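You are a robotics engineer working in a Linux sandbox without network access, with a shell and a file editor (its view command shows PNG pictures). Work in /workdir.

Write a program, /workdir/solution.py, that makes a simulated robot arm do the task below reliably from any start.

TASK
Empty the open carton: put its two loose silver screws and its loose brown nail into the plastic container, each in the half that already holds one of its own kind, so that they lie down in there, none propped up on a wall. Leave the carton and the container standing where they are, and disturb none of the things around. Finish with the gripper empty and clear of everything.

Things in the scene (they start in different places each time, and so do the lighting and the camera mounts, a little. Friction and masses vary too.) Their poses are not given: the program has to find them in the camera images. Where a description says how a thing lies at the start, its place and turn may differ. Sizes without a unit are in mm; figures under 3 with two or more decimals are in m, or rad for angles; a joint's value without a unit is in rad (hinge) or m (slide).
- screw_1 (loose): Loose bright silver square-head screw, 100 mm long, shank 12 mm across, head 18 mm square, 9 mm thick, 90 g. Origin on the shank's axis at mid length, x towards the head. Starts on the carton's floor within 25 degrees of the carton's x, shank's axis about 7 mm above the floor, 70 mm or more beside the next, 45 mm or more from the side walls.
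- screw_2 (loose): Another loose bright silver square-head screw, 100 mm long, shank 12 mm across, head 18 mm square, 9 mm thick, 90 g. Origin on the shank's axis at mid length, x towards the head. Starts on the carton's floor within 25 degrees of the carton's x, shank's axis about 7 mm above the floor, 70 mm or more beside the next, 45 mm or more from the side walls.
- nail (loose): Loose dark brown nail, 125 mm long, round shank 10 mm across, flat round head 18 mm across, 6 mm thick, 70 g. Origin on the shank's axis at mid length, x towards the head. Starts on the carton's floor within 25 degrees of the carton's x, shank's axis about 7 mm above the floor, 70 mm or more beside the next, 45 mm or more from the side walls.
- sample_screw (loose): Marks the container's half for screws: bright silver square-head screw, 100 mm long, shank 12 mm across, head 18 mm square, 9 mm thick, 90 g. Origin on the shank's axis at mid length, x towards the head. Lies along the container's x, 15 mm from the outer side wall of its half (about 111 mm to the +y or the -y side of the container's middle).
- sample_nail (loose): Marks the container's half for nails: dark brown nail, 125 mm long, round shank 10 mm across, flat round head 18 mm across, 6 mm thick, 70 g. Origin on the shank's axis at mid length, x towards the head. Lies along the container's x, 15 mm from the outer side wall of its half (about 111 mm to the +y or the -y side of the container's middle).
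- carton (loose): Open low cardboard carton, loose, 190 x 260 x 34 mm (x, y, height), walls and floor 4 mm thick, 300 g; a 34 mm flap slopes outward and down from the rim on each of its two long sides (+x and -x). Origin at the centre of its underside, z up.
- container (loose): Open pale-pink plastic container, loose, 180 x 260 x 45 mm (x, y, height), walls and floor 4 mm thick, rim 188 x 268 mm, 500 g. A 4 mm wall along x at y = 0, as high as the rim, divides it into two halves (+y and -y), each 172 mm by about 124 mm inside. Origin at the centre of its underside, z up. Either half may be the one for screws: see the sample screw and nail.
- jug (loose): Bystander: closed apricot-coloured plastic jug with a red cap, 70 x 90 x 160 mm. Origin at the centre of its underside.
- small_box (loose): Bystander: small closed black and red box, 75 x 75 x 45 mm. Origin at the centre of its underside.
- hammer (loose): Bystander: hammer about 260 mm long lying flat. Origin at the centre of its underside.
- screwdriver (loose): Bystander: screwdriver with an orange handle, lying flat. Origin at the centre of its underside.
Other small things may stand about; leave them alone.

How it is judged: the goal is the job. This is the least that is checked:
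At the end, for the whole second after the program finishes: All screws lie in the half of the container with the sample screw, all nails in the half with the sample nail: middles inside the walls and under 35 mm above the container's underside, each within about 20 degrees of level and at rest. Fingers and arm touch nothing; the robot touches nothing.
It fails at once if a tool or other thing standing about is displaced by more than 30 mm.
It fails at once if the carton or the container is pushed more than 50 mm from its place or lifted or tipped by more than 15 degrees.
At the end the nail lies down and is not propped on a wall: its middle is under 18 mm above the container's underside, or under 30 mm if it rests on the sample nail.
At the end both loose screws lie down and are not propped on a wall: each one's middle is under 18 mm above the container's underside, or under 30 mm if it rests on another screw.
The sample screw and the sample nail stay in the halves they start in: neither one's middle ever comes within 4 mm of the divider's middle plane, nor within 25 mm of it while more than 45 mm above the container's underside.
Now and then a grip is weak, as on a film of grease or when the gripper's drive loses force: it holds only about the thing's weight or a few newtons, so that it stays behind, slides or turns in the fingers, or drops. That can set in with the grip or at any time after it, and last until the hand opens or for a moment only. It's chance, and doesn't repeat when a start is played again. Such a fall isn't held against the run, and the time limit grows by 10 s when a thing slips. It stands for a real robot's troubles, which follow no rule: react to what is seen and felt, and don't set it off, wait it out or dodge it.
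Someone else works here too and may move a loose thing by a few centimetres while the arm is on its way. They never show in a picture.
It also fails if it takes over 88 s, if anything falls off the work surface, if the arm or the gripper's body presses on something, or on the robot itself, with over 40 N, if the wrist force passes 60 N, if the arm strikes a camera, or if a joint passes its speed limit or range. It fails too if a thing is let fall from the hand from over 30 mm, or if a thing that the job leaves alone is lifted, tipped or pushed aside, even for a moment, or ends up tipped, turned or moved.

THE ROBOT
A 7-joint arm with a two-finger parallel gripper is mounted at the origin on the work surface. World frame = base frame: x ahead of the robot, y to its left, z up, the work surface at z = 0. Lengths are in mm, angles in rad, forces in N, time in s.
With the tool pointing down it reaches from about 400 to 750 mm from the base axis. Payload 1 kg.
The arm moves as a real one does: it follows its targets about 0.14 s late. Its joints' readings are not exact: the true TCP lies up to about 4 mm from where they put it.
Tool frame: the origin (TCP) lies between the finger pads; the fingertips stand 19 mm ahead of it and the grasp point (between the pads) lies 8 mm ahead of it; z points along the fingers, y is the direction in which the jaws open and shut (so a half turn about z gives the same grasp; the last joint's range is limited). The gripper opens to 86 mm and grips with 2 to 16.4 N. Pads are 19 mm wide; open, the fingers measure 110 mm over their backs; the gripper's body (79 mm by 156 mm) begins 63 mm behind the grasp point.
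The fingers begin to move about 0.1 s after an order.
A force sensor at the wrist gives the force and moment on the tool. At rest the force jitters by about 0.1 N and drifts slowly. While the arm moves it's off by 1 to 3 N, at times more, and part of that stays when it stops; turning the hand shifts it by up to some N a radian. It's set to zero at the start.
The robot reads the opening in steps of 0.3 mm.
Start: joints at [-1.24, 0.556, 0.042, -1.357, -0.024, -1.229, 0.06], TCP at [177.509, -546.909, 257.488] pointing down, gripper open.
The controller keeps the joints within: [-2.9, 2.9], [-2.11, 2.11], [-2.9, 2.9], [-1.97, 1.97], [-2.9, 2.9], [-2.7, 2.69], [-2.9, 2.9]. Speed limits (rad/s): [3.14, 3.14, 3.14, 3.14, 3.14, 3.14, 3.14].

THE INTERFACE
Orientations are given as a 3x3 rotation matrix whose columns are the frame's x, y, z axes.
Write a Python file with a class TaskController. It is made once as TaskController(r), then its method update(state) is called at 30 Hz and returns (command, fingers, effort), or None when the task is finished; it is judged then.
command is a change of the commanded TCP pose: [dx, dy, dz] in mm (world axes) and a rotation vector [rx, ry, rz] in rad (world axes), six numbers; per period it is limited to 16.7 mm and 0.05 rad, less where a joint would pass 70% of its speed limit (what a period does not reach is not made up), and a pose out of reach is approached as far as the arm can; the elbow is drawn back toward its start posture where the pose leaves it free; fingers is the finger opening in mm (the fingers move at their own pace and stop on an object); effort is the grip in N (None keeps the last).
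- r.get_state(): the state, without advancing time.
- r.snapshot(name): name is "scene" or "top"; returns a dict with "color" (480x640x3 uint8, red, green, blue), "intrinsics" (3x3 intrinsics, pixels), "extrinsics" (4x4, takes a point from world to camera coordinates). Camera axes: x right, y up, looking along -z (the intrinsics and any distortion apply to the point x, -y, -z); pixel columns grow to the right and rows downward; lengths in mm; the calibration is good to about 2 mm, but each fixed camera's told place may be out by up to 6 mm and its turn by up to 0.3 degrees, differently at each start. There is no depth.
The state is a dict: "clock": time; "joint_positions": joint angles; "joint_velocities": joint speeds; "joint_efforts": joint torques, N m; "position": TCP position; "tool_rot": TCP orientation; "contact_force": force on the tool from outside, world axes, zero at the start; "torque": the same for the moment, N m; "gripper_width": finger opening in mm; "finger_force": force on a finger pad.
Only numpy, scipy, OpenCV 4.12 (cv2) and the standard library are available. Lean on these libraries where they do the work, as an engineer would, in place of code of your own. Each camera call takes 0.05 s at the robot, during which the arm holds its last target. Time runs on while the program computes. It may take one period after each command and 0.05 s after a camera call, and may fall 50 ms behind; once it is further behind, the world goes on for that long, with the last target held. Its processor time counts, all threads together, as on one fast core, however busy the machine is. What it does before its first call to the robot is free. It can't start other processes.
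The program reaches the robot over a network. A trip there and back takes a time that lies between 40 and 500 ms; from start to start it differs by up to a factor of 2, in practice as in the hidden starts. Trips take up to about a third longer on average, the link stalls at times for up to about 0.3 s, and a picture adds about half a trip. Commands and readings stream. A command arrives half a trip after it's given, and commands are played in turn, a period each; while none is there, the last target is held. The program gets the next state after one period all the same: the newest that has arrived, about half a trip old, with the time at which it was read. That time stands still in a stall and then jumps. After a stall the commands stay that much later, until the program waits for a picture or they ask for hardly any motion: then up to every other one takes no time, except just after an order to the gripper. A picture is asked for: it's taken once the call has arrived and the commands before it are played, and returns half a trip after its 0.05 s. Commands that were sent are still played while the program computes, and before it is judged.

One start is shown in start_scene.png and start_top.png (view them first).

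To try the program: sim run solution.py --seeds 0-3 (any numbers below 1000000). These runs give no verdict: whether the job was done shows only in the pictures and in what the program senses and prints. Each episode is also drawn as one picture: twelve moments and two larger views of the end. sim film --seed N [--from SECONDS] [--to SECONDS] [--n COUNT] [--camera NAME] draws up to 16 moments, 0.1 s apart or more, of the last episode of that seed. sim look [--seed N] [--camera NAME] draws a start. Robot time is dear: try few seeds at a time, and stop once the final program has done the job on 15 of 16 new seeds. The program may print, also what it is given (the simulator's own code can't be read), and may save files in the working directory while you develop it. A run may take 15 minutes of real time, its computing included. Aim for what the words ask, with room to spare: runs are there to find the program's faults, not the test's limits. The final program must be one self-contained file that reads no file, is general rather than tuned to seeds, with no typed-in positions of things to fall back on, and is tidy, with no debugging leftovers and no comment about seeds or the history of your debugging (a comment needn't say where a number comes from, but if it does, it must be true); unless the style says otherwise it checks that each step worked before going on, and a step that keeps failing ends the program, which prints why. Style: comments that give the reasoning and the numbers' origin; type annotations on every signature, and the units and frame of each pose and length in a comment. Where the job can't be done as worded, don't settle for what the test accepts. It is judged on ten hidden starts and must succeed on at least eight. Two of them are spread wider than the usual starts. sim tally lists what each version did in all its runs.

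View /workdir/start_scene.png

View /workdir/start_top.png

```bash
cd /workdir; ls -la; sim --help; sim run --help; sim look --help; sim film --help; nproc; python3 -c "import cv2,scipy,numpy;print(cv2.__version__,scipy.__version__,numpy.__version__)"
```

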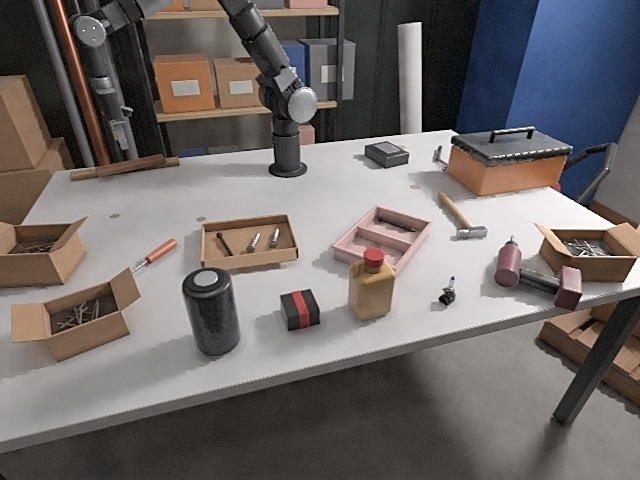

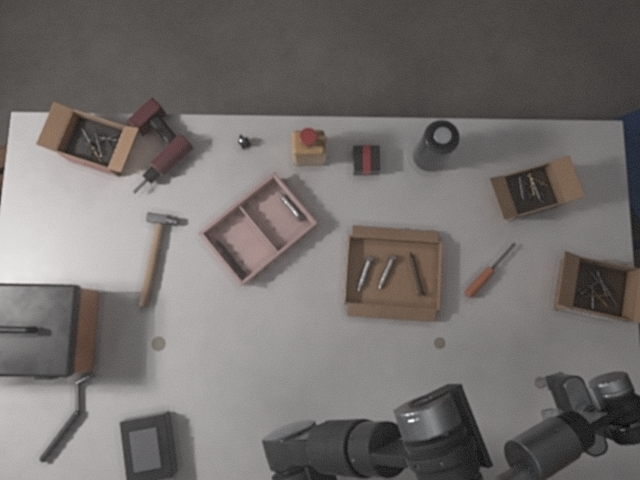

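```text
total 852
drwxr-xr-x  3 agent agent   4096 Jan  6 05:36 .
drwxr-xr-x 23 root  root    4096 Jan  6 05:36 ..
drwxr-xr-x  2 agent agent   4096 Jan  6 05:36 pics
-rw-r--r--  1 agent agent 454682 Jan  1  1970 start_scene.png
-rw-r--r--  1 agent agent 398661 Jan  1  1970 start_top.png
usage: sim [-h] {run,look,film,tally} ...

positional arguments:
  {run,look,film,tally}

options:
  -h, --help            show this help message and exit
usage: sim run [-h] [--seeds SEEDS] [--film] program

positional arguments:
  program

options:
  -h, --help     show this help message and exit
  --seeds SEEDS
  --film
usage: sim look [-h] [--seed SEED] [--camera CAMERA]

options:
  -h, --help       show this help message and exit
  --seed SEED
  --camera CAMERA
usage: sim film [-h] [--seed SEED] [--from START] [--to STOP] [--n N]
                [--camera CAMERA]

options:
  -h, --help       show this help message and exit
  --seed SEED
  --from START
  --to STOP
  --n N
  --camera CAMERA
4
4.12.0 1.16.1 2.3.5
```

```bash
cd /workdir; mkdir -p data; cat > probe.py <<'E'
import numpy as np, pickle, time, os
class TaskController:
    def __init__(s,r):
        s.r=r
        d={'state':r.get_state()}
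        for n in ('top','scene'):
            d[n]=r.snapshot(n); print(r.get_state()['clock'])
        d['top2']=r.snapshot('top')
        k=len(os.listdir('data'))
        pickle.dump(d,open(f'data/p{k}.pkl','wb'))
        np.set_printoptions(precision=4,suppress=True)
        if k<2:
            print(d['state'])
            for n in ('top','scene'):
                print({a:b for a,b in d[n].items() if a!='color'})
    def update(s,st): return None
E
sim run probe.py --seeds 0-7; ls data pics; sim tally
```

```text
seed 0: ran (1.77 s)
  peaks (forces smoothed over 0.04 s; joint_speed as a share of its limit): {'wrist_N': 1.52, 'joint_speed': 0.01}
  printed:
    0.125
    0.2833
seed 1: ran (1.77 s)
  peaks (forces smoothed over 0.04 s; joint_speed as a share of its limit): {'wrist_N': 1.52, 'joint_speed': 0.01}
  printed:
    0.125
    0.275
    {'clock': 0.0, 'joint_positions': array([-1.2404,  0.567 ,  0.0439, -1.3663, -0.0212, -1.2293,  0.0603]), 'joint_velocities': array([-0.0033,  0.0097,  0.0022, -0.0056,  0.0023, -0.0003,  0.0002]), 'joint_efforts': array([ -0.1223, -29.8665,  -1.7455,   8.9655,  -0.5754,  -0.102 ,
             0.0559]), 'position': array([ 177.5173, -542.595 ,  247.7963]), 'tool_rot': array([[ 0.3095, -0.9509, -0.004 ],
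           [-0.9507, -0.3095,  0.0204],
           [-0.0206, -0.0025, -0.9998]]), 'contact_force': array([0., 0., 0.]), 'torque': array([ 0.0039, -0.0089,  0.0026]), 'finger_force': 0.0, 'gripper_width': 85.49999999999999}
    {'intrinsics': array([[520.0688,   0.    , 319.751 ],
           [  0.    , 520.0688, 240.019 ],
           [  0.    ,   0.    ,   1.    ]]), 'extrinsics': array([[   -0.0198,    -0.9998,    -0.0053,    -2.8869],
           [    0.9826,    -0.0205,     0.1845,  -590.9529],
           [   -0.1846,    -0.0016,     0.9828, -1370.1272],
           [    0.    ,     0.    ,     0.    ,     1.    ]])}
    {'intrinsics': array([[387.8388,   0.    , 320.9511],
           [  0.    , 387.8388, 239.6839],
           [  0.    ,   0.    ,   1.    ]]), 'extrinsics': array([[    0.3436,     0.9391,     0.0085,  -194.7354],
           [   -0.5322,     0.1872,     0.8257,   288.6289],
           [    0.7738,    -0.2882,     0.5641, -1542.453 ],
           [    0.    ,     0.    ,     0.    ,     1.    ]])}
seed 2: ran (1.72 s)
  peaks (forces smoothed over 0.04 s; joint_speed as a share of its limit): {'wrist_N': 1.52, 'joint_speed': 0.01}
  printed:
    0.1167
    0.2583
seed 3: ran (1.82 s)
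  peaks (forces smoothed over 0.04 s; joint_speed as a share of its limit): {'wrist_N': 1.52, 'joint_speed': 0.01}
  printed:
    0.1333
    0.3
    {'clock': 0.0, 'joint_positions': array([-1.2404,  0.567 ,  0.0439, -1.3663, -0.0212, -1.2293,  0.0603]), 'joint_velocities': array([-0.0023,  0.0103,  0.0008, -0.007 ,  0.0017, -0.0018, -0.0002]), 'joint_efforts': array([ -0.0694, -29.8966,  -1.8052,   8.8357,  -0.6149,  -0.0858,
             0.0687]), 'position': array([ 177.5245, -542.5946,  247.8016]), 'tool_rot': array([[ 0.3094, -0.9509, -0.004 ],
           [-0.9507, -0.3095,  0.0204],
           [-0.0206, -0.0025, -0.9998]]), 'contact_force': array([0., 0., 0.]), 'torque': array([-0.0026, -0.0036, -0.0055]), 'finger_force': 0.0, 'gripper_width': 85.49999999999999}
    {'intrinsics': array([[520.0688,   0.    , 319.751 ],
           [  0.    , 520.0688, 240.019 ],
           [  0.    ,   0.    ,   1.    ]]), 'extrinsics': array([[    0.0231,    -0.9997,    -0.004 ,   -19.3005],
           [    0.9873,     0.0222,     0.157 ,  -576.8736],
           [   -0.1569,    -0.0076,     0.9876, -1388.5585],
           [    0.    ,     0.    ,     0.    ,     1.    ]])}
    {'intrinsics': array([[387.8388,   0.    , 320.9511],
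           [  0.    , 387.8388, 239.6839],
           [  0.    ,   0.    ,   1.    ]]), 'extrinsics': array([[    0.3164,     0.9486,    -0.0059,  -160.4931],
           [   -0.5537,     0.1898,     0.8108,   315.1767],
           [    0.7702,    -0.2533,     0.5853, -1563.7734],
           [    0.    ,     0.    ,     0.    ,     1.    ]])}
seed 4: ran (1.77 s)
  peaks (forces smoothed over 0.04 s; joint_speed as a share of its limit): {'wrist_N': 1.52, 'joint_speed': 0.01}
  printed:
    0.125
    0.2833
seed 5: ran (1.93 s)
  peaks (forces smoothed over 0.04 s; joint_speed as a share of its limit): {'wrist_N': 1.52, 'joint_speed': 0.01}
  printed:
    0.1583
    0.375
seed 6: ran (1.9 s)
  peaks (forces smoothed over 0.04 s; joint_speed as a share of its limit): {'wrist_N': 1.52, 'joint_speed': 0.01}
  printed:
    0.15
    0.35
seed 7: ran (1.74 s)
  peaks (forces smoothed over 0.04 s; joint_speed as a share of its limit): {'wrist_N': 1.52, 'joint_speed': 0.01}
  printed:
    0.1083
    0.2583
8 run
data:
p0.pkl
p1.pkl
p2.pkl
p3.pkl
p4.pkl
p5.pkl
p6.pkl
p7.pkl

pics:
version 1, probe.py: 8 runs, on seeds 0-7; peak wrist force 2 N, highest fall 0 mm, largest shift of a thing to be left alone 0 mm
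The program as it stands hasn't run.
```

```bash
cd /workdir; cat > v.py <<'E'
import pickle,cv2,numpy as np
D=[pickle.load(open(f'data/p{k}.pkl','rb')) for k in range(8)]
for n in('top','scene'):
    im=np.vstack([np.hstack([D[r*3+c][n]['color'] if r*3+c<8 else D[0][n]['color']*0 for c in range(3)]) for r in range(3)])
    cv2.imwrite(f'pics/all_{n}.png',im[...,::-1])
for d in D:
    for n in('top','scene'):
        E=d[n]['extrinsics'];print(n,np.linalg.inv(E)[:3,3].round(),list(d[n].keys()))
E
python3 v.py
```

View /workdir/pics/all_top.png

View /workdir/pics/all_scene.png

```text
top [ 328.  -17. 1456.] ['color', 'intrinsics', 'extrinsics']
scene [1414. -316.  633.] ['color', 'intrinsics', 'extrinsics']
top [ 352.  -17. 1462.] ['color', 'intrinsics', 'extrinsics']
scene [1430. -304.  659.] ['color', 'intrinsics', 'extrinsics']
top [ 339.   -0. 1461.] ['color', 'intrinsics', 'extrinsics']
scene [1431. -288.  658.] ['color', 'intrinsics', 'extrinsics']
top [ 345.  -28. 1435.] ['color', 'intrinsics', 'extrinsics']
scene [1411. -294.  672.] ['color', 'intrinsics', 'extrinsics']
top [ 329.  -30. 1459.] ['color', 'intrinsics', 'extrinsics']
scene [1427. -279.  658.] ['color', 'intrinsics', 'extrinsics']
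top [ 324.  -27. 1440.] ['color', 'intrinsics', 'extrinsics']
scene [1405. -312.  633.] ['color', 'intrinsics', 'extrinsics']
top [ 338.   -5. 1447.] ['color', 'intrinsics', 'extrinsics']
scene [1418. -307.  658.] ['color', 'intrinsics', 'extrinsics']
top [ 365.  -31. 1449.] ['color', 'intrinsics', 'extrinsics']
scene [1413. -300.  664.] ['color', 'intrinsics', 'extrinsics']
```

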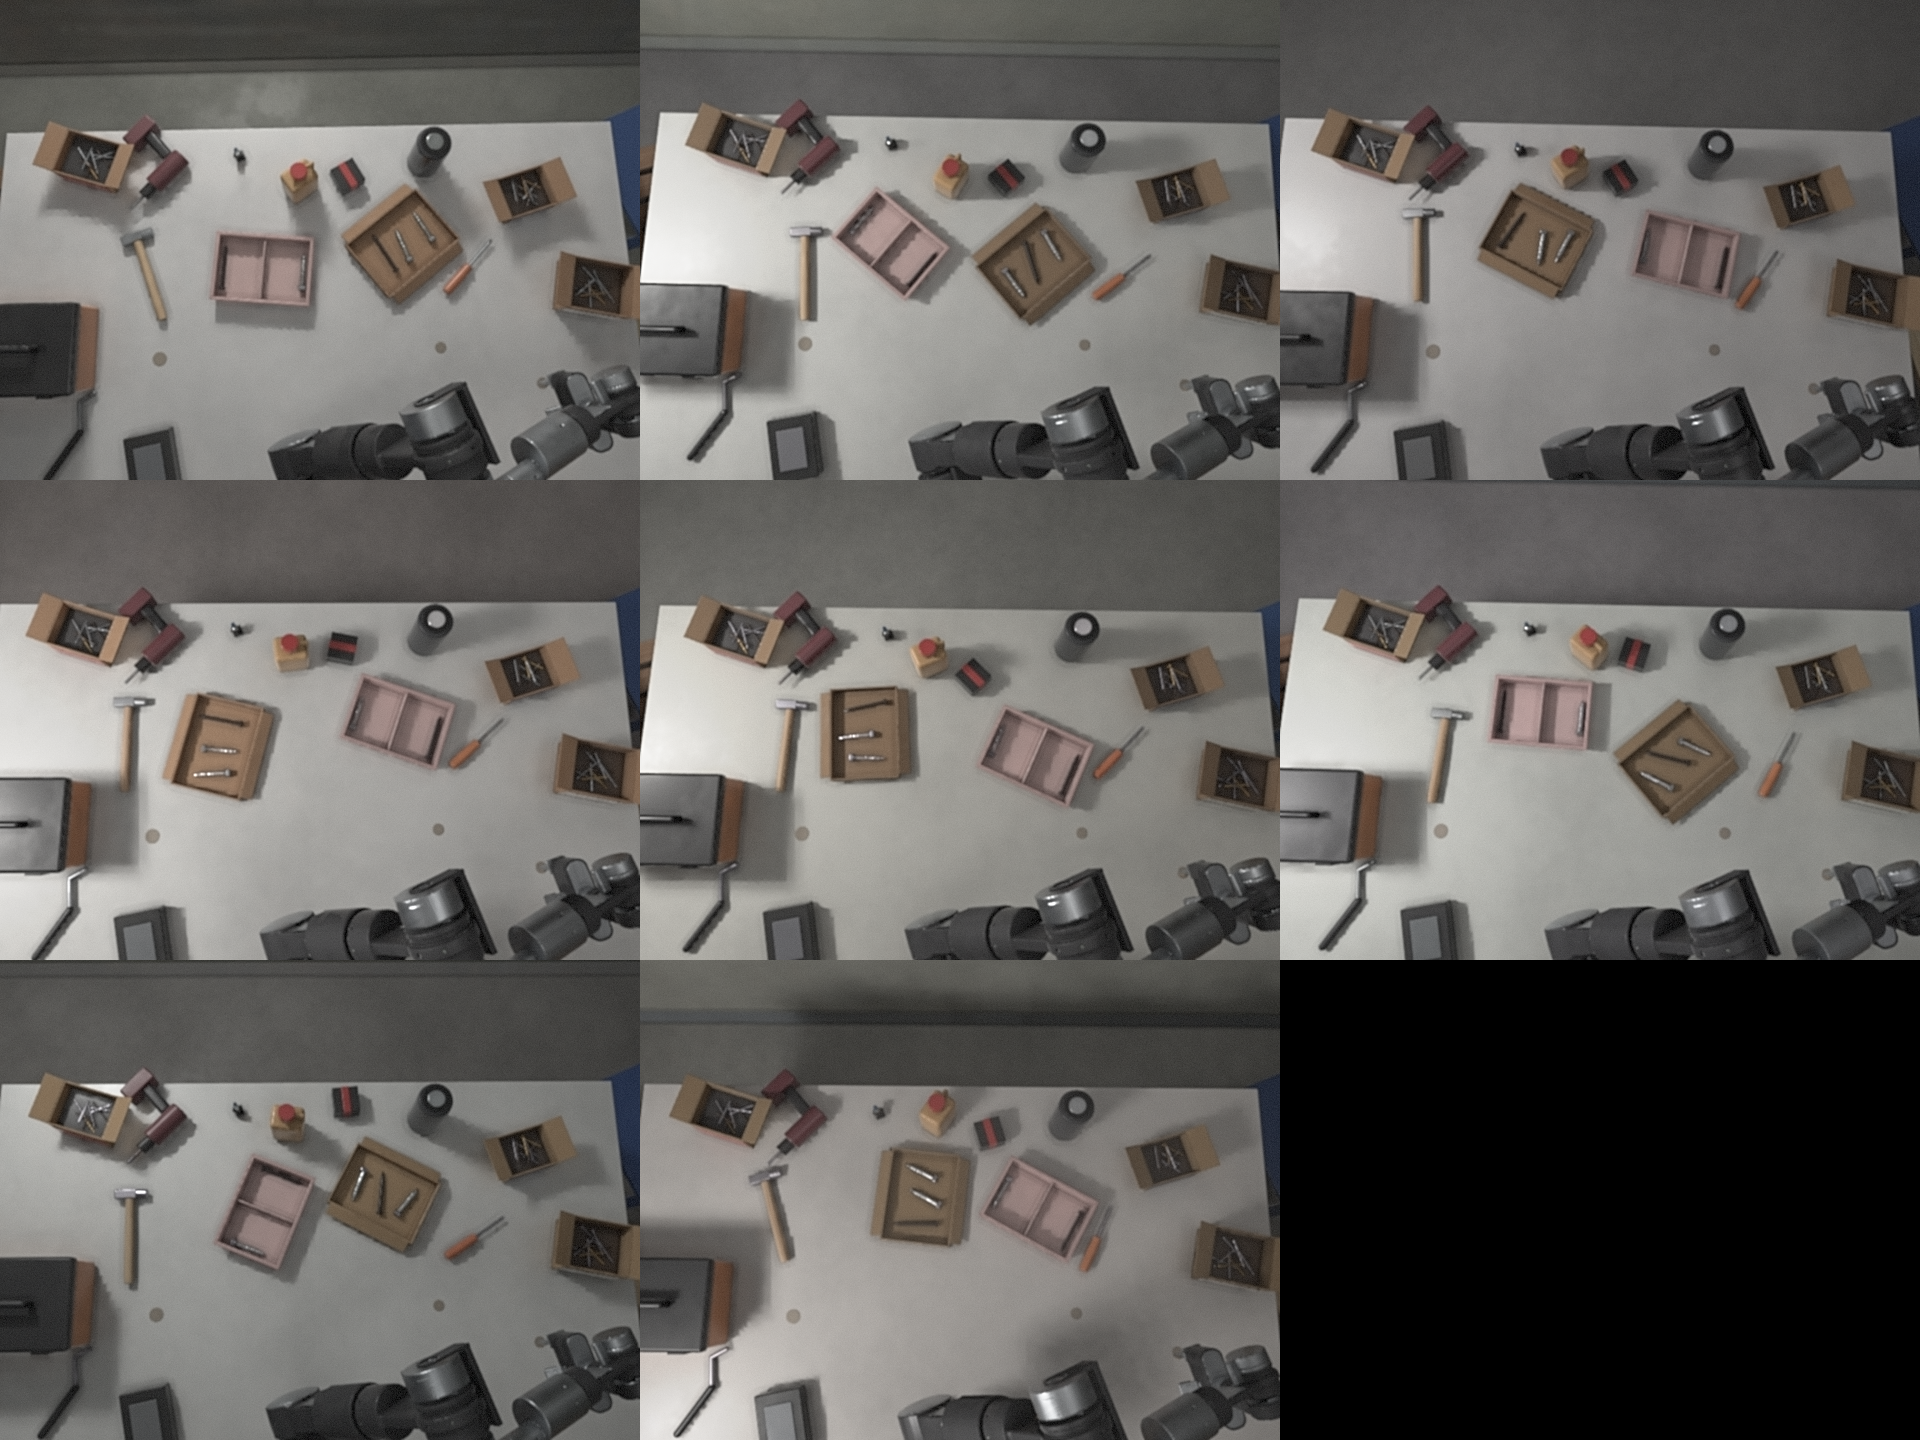

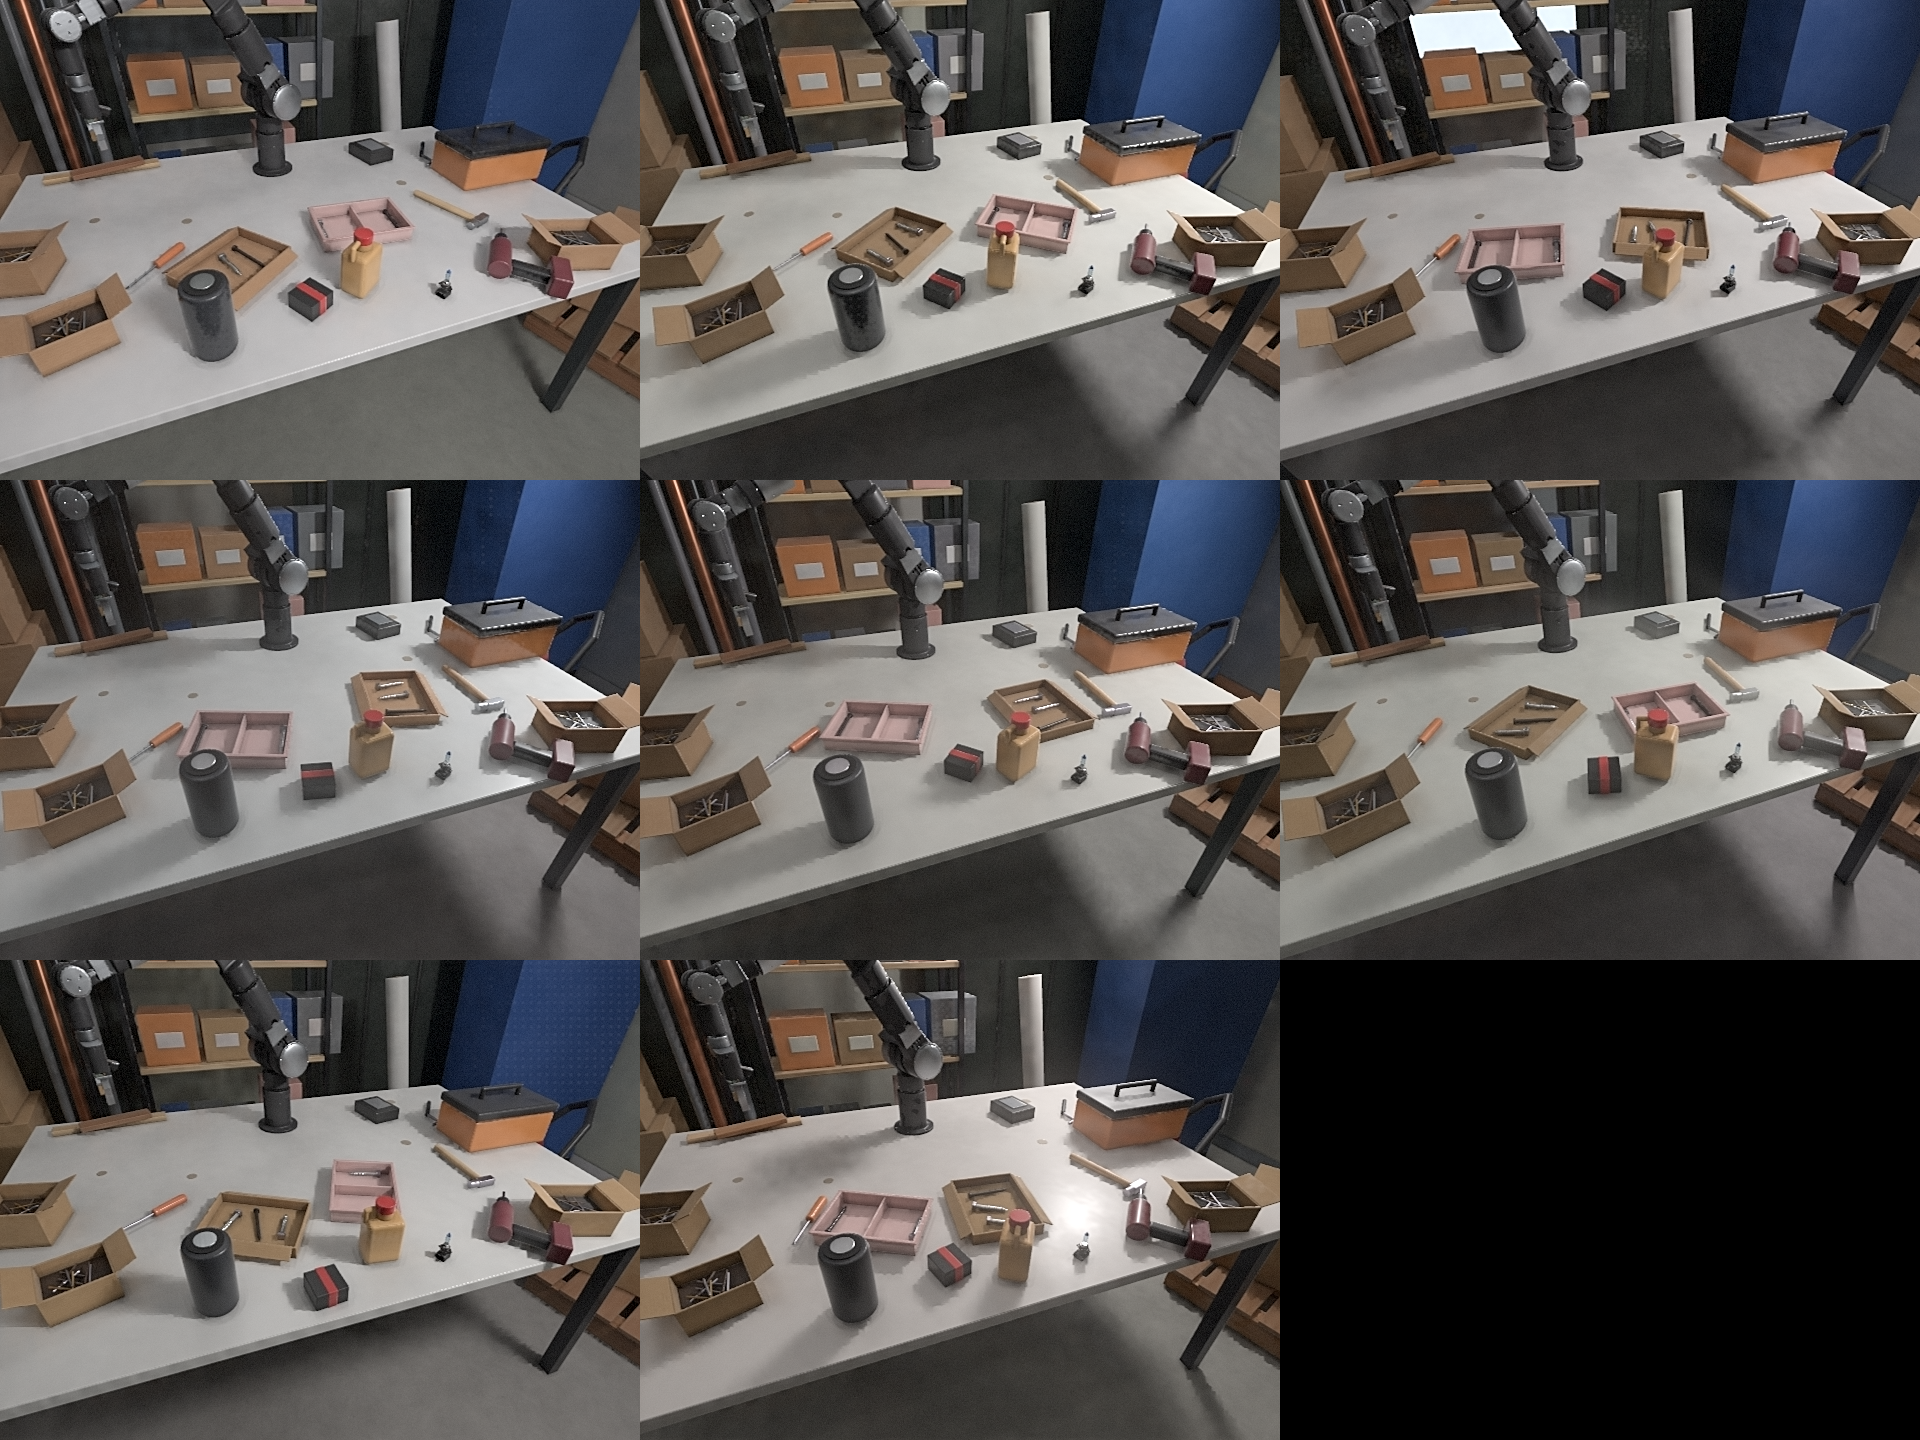

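```bash
cd /workdir; cat > v.py <<'E'
import pickle,cv2,numpy as np
D=[pickle.load(open(f'data/p{k}.pkl','rb')) for k in range(8)]
def rect(s,z,x0=330,x1=830,y0=-470,y1=470):
    K=s['intrinsics'];E=s['extrinsics'];P=K@np.diag([1,-1,-1])@E[:3]
    A=np.array([[0,-1,x1],[-1,0,y1],[0,0,z],[0,0,1.]])
    return cv2.warpPerspective(s['color'],P@A,(y1-y0,x1-x0),flags=cv2.INTER_CUBIC|cv2.WARP_INVERSE_MAP)
im=np.vstack([np.hstack([rect(D[r*2+c]['top'],10) for c in range(2)]) for r in range(4)])
cv2.imwrite('pics/r.png',im[...,::-1])
E
python3 v.py
```

View /workdir/pics/r.png

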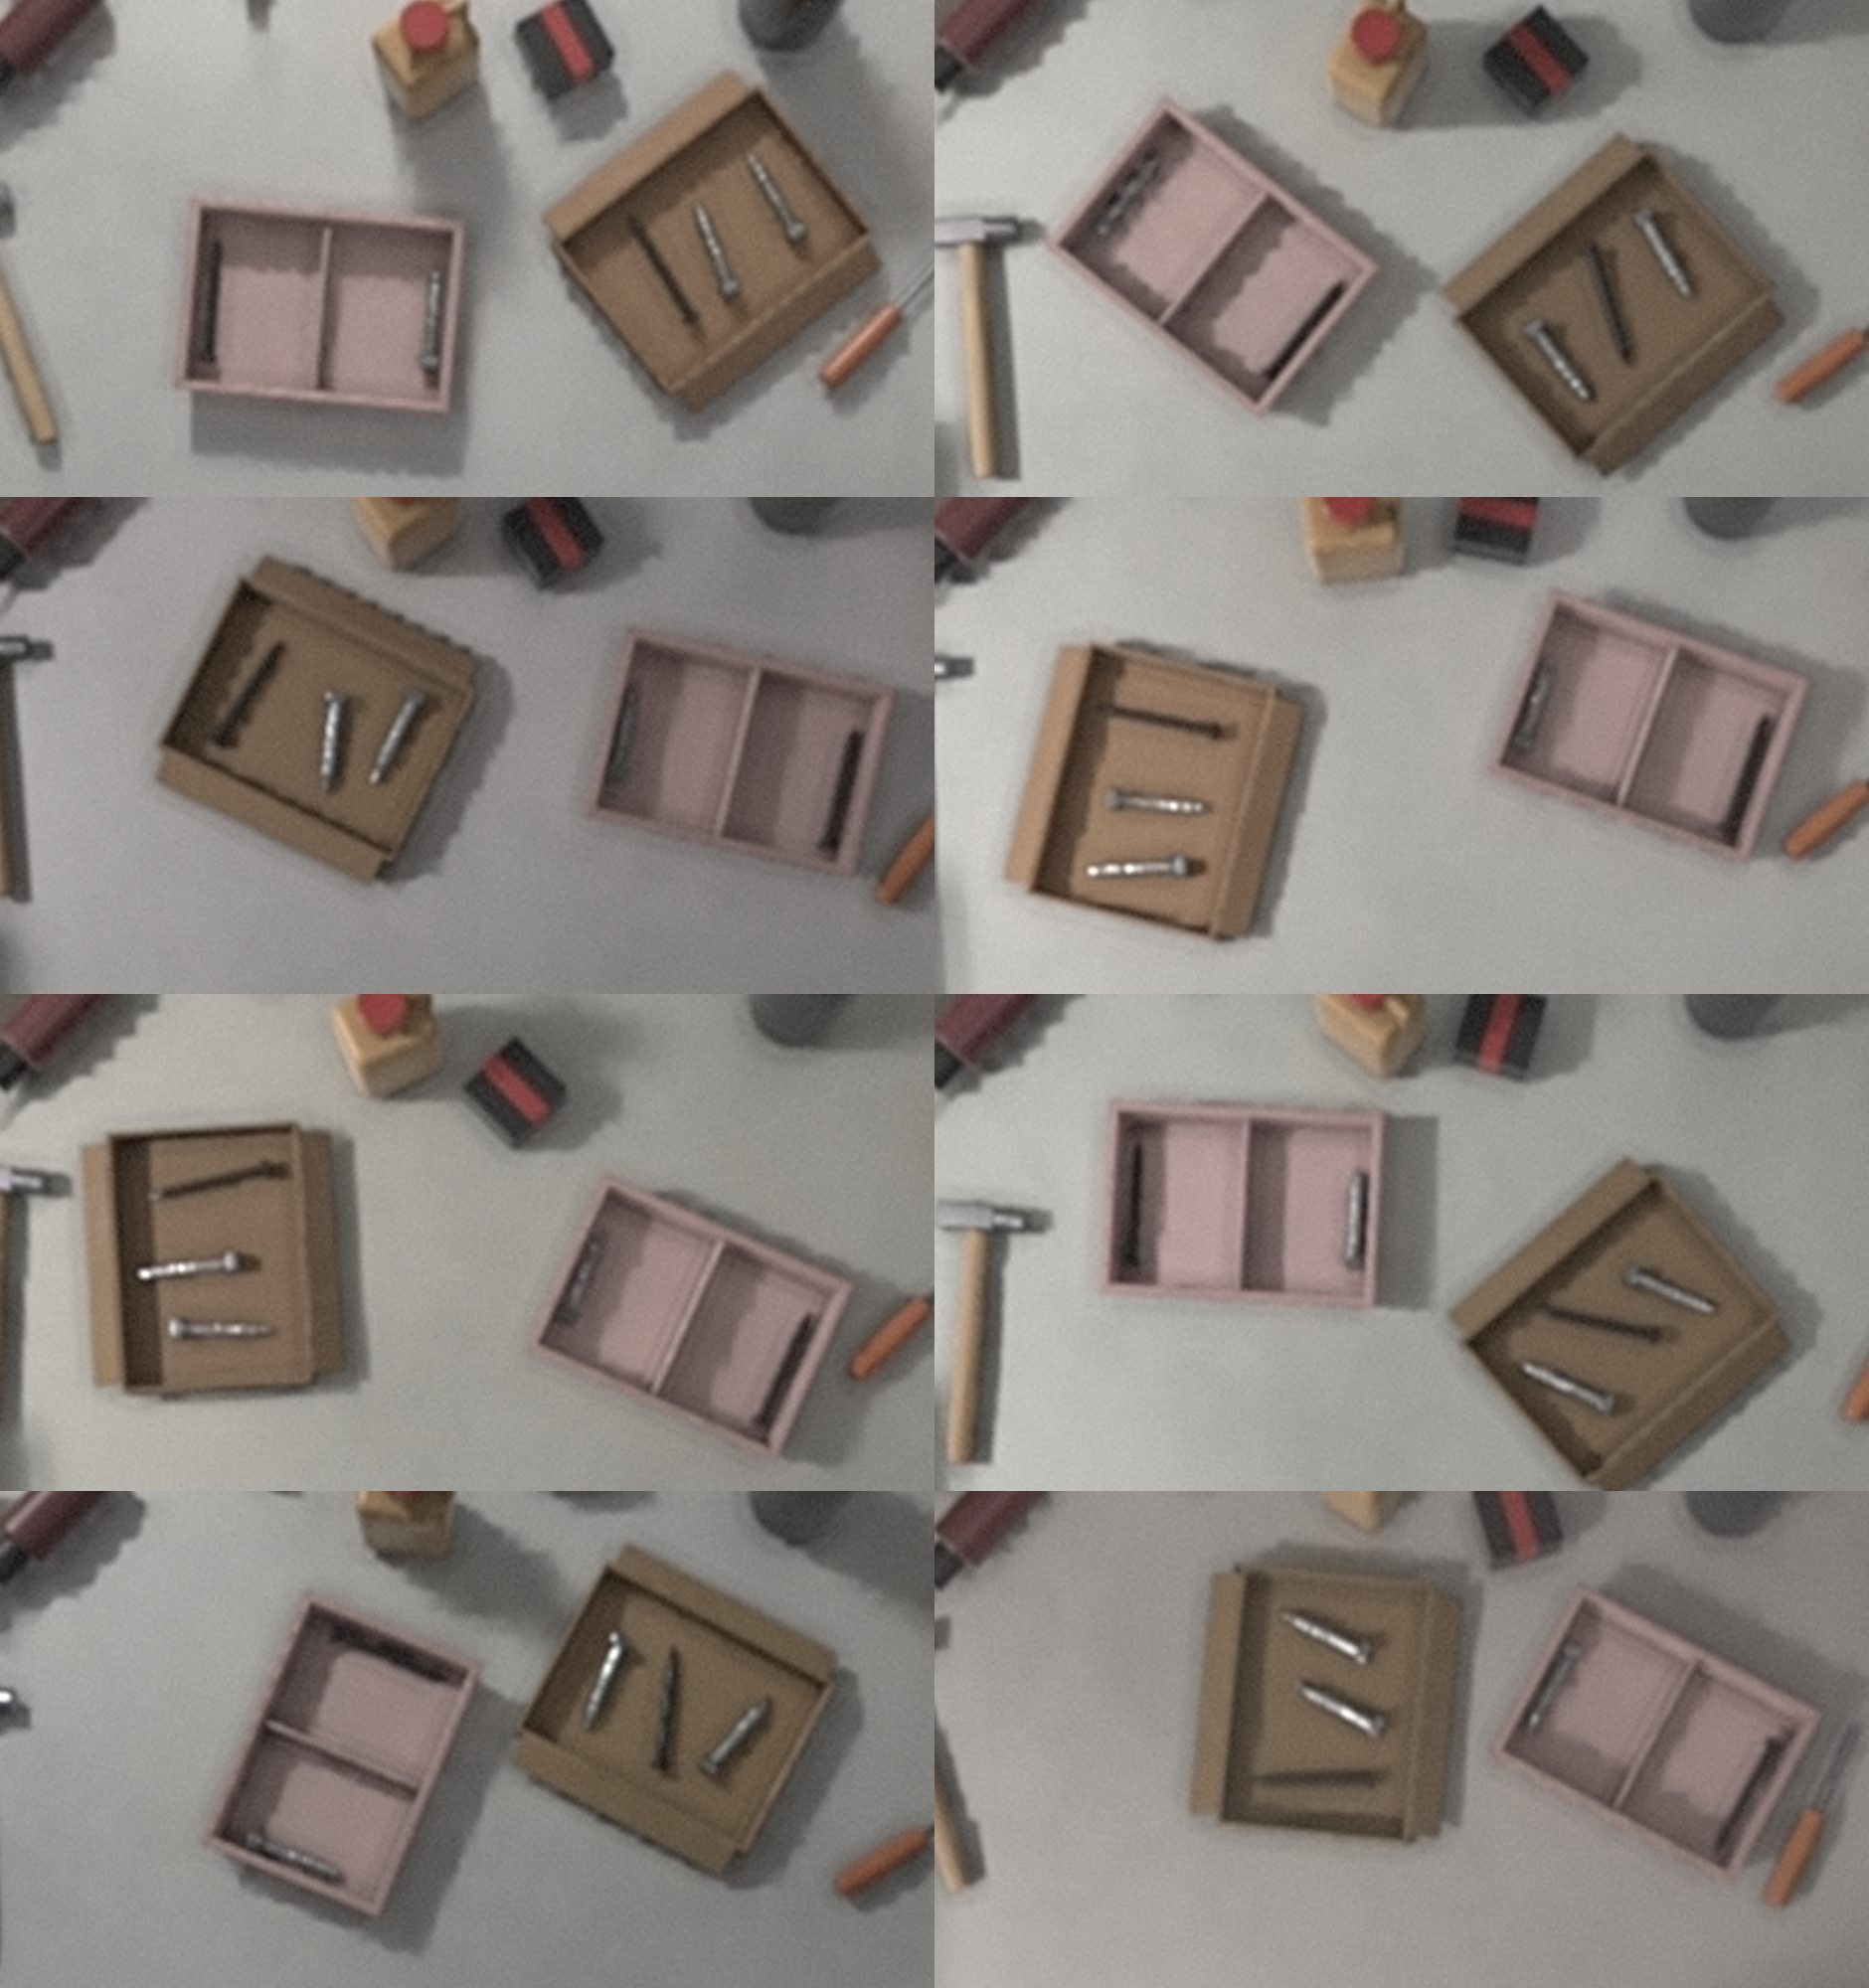

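```bash
cd /workdir; cat > v2.py <<'E'
import pickle,cv2,numpy as np
exec(open('v.py').read().split('im=np')[0])
np.set_printoptions(precision=1,suppress=True)
# disc positions, seen from both cameras
for d in D:
  out=[]
  for cam in('top','scene'):
    for (cx,cy) in((300,385),(300,-380)):
        r=rect(d[cam],0,cx-60,cx+60,cy-60,cy+60).astype(float)
        g=cv2.GaussianBlur(r[...,2],(0,0),3); g=np.median(g)-g; m=g>g.max()*.5
        v,u=np.nonzero(m); out.append(np.array([cx+60-v.mean(),cy+60-u.mean()]))
  print(*out)
ims=[]
for d in D:
    r=rect(d['top'],10).astype(np.float32); r=cv2.GaussianBlur(r,(0,0),1.5)
    l=np.log(r+4); l-=np.median(l.reshape(-1,3),0)
    a=l[...,0]-l[...,1]; b=l[...,1]-l[...,2]
    ims.append(np.hstack([a*500+60,b*400+60]))
cv2.imwrite('pics/r.png',cv2.resize(np.vstack([ims[i] for i in (0,2,6,7)]).clip(0,255),None,fx=.9,fy=.9))
E
python3 v2.py; sim look --seed 20 --camera top; ls pics
```

View /workdir/pics/r.png

```text
[280.6 429.5] [ 295.3 -339.2] [288.9 417. ] [ 308.6 -349.9]
[309.7 412.9] [ 300.3 -356.1] [343.5 425.8] [ 305.1 -351.5]
[291.9 424.6] [ 307.1 -350.3] [281.4 426.4] [ 304.7 -346.2]
[290.9 424.7] [ 303.1 -348.6] [351.5 358.9] [ 282.2 -349.9]
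[286.1 428.5] [ 302.4 -351.7] [272.4 427.2] [ 304.7 -354.7]
[293.4 419. ] [ 300.7 -353.1] [282.1 428.5] [ 292.2 -347.3]
[285.9 420.5] [ 297.9 -348.4] [280.8 417.6] [ 296.  -354.5]
[282.7 415.2] [ 263.7 -389.8] [286.2 416.3] [ 298.4 -353.9]
picture: /workdir/pics/look_1.png
all_scene.png
all_top.png
look_1.png
r.png
[ WARN:0@0.227] global loadsave.cpp:1063 imwrite_ Unsupported depth image for selected encoder is fallbacked to CV_8U.
```

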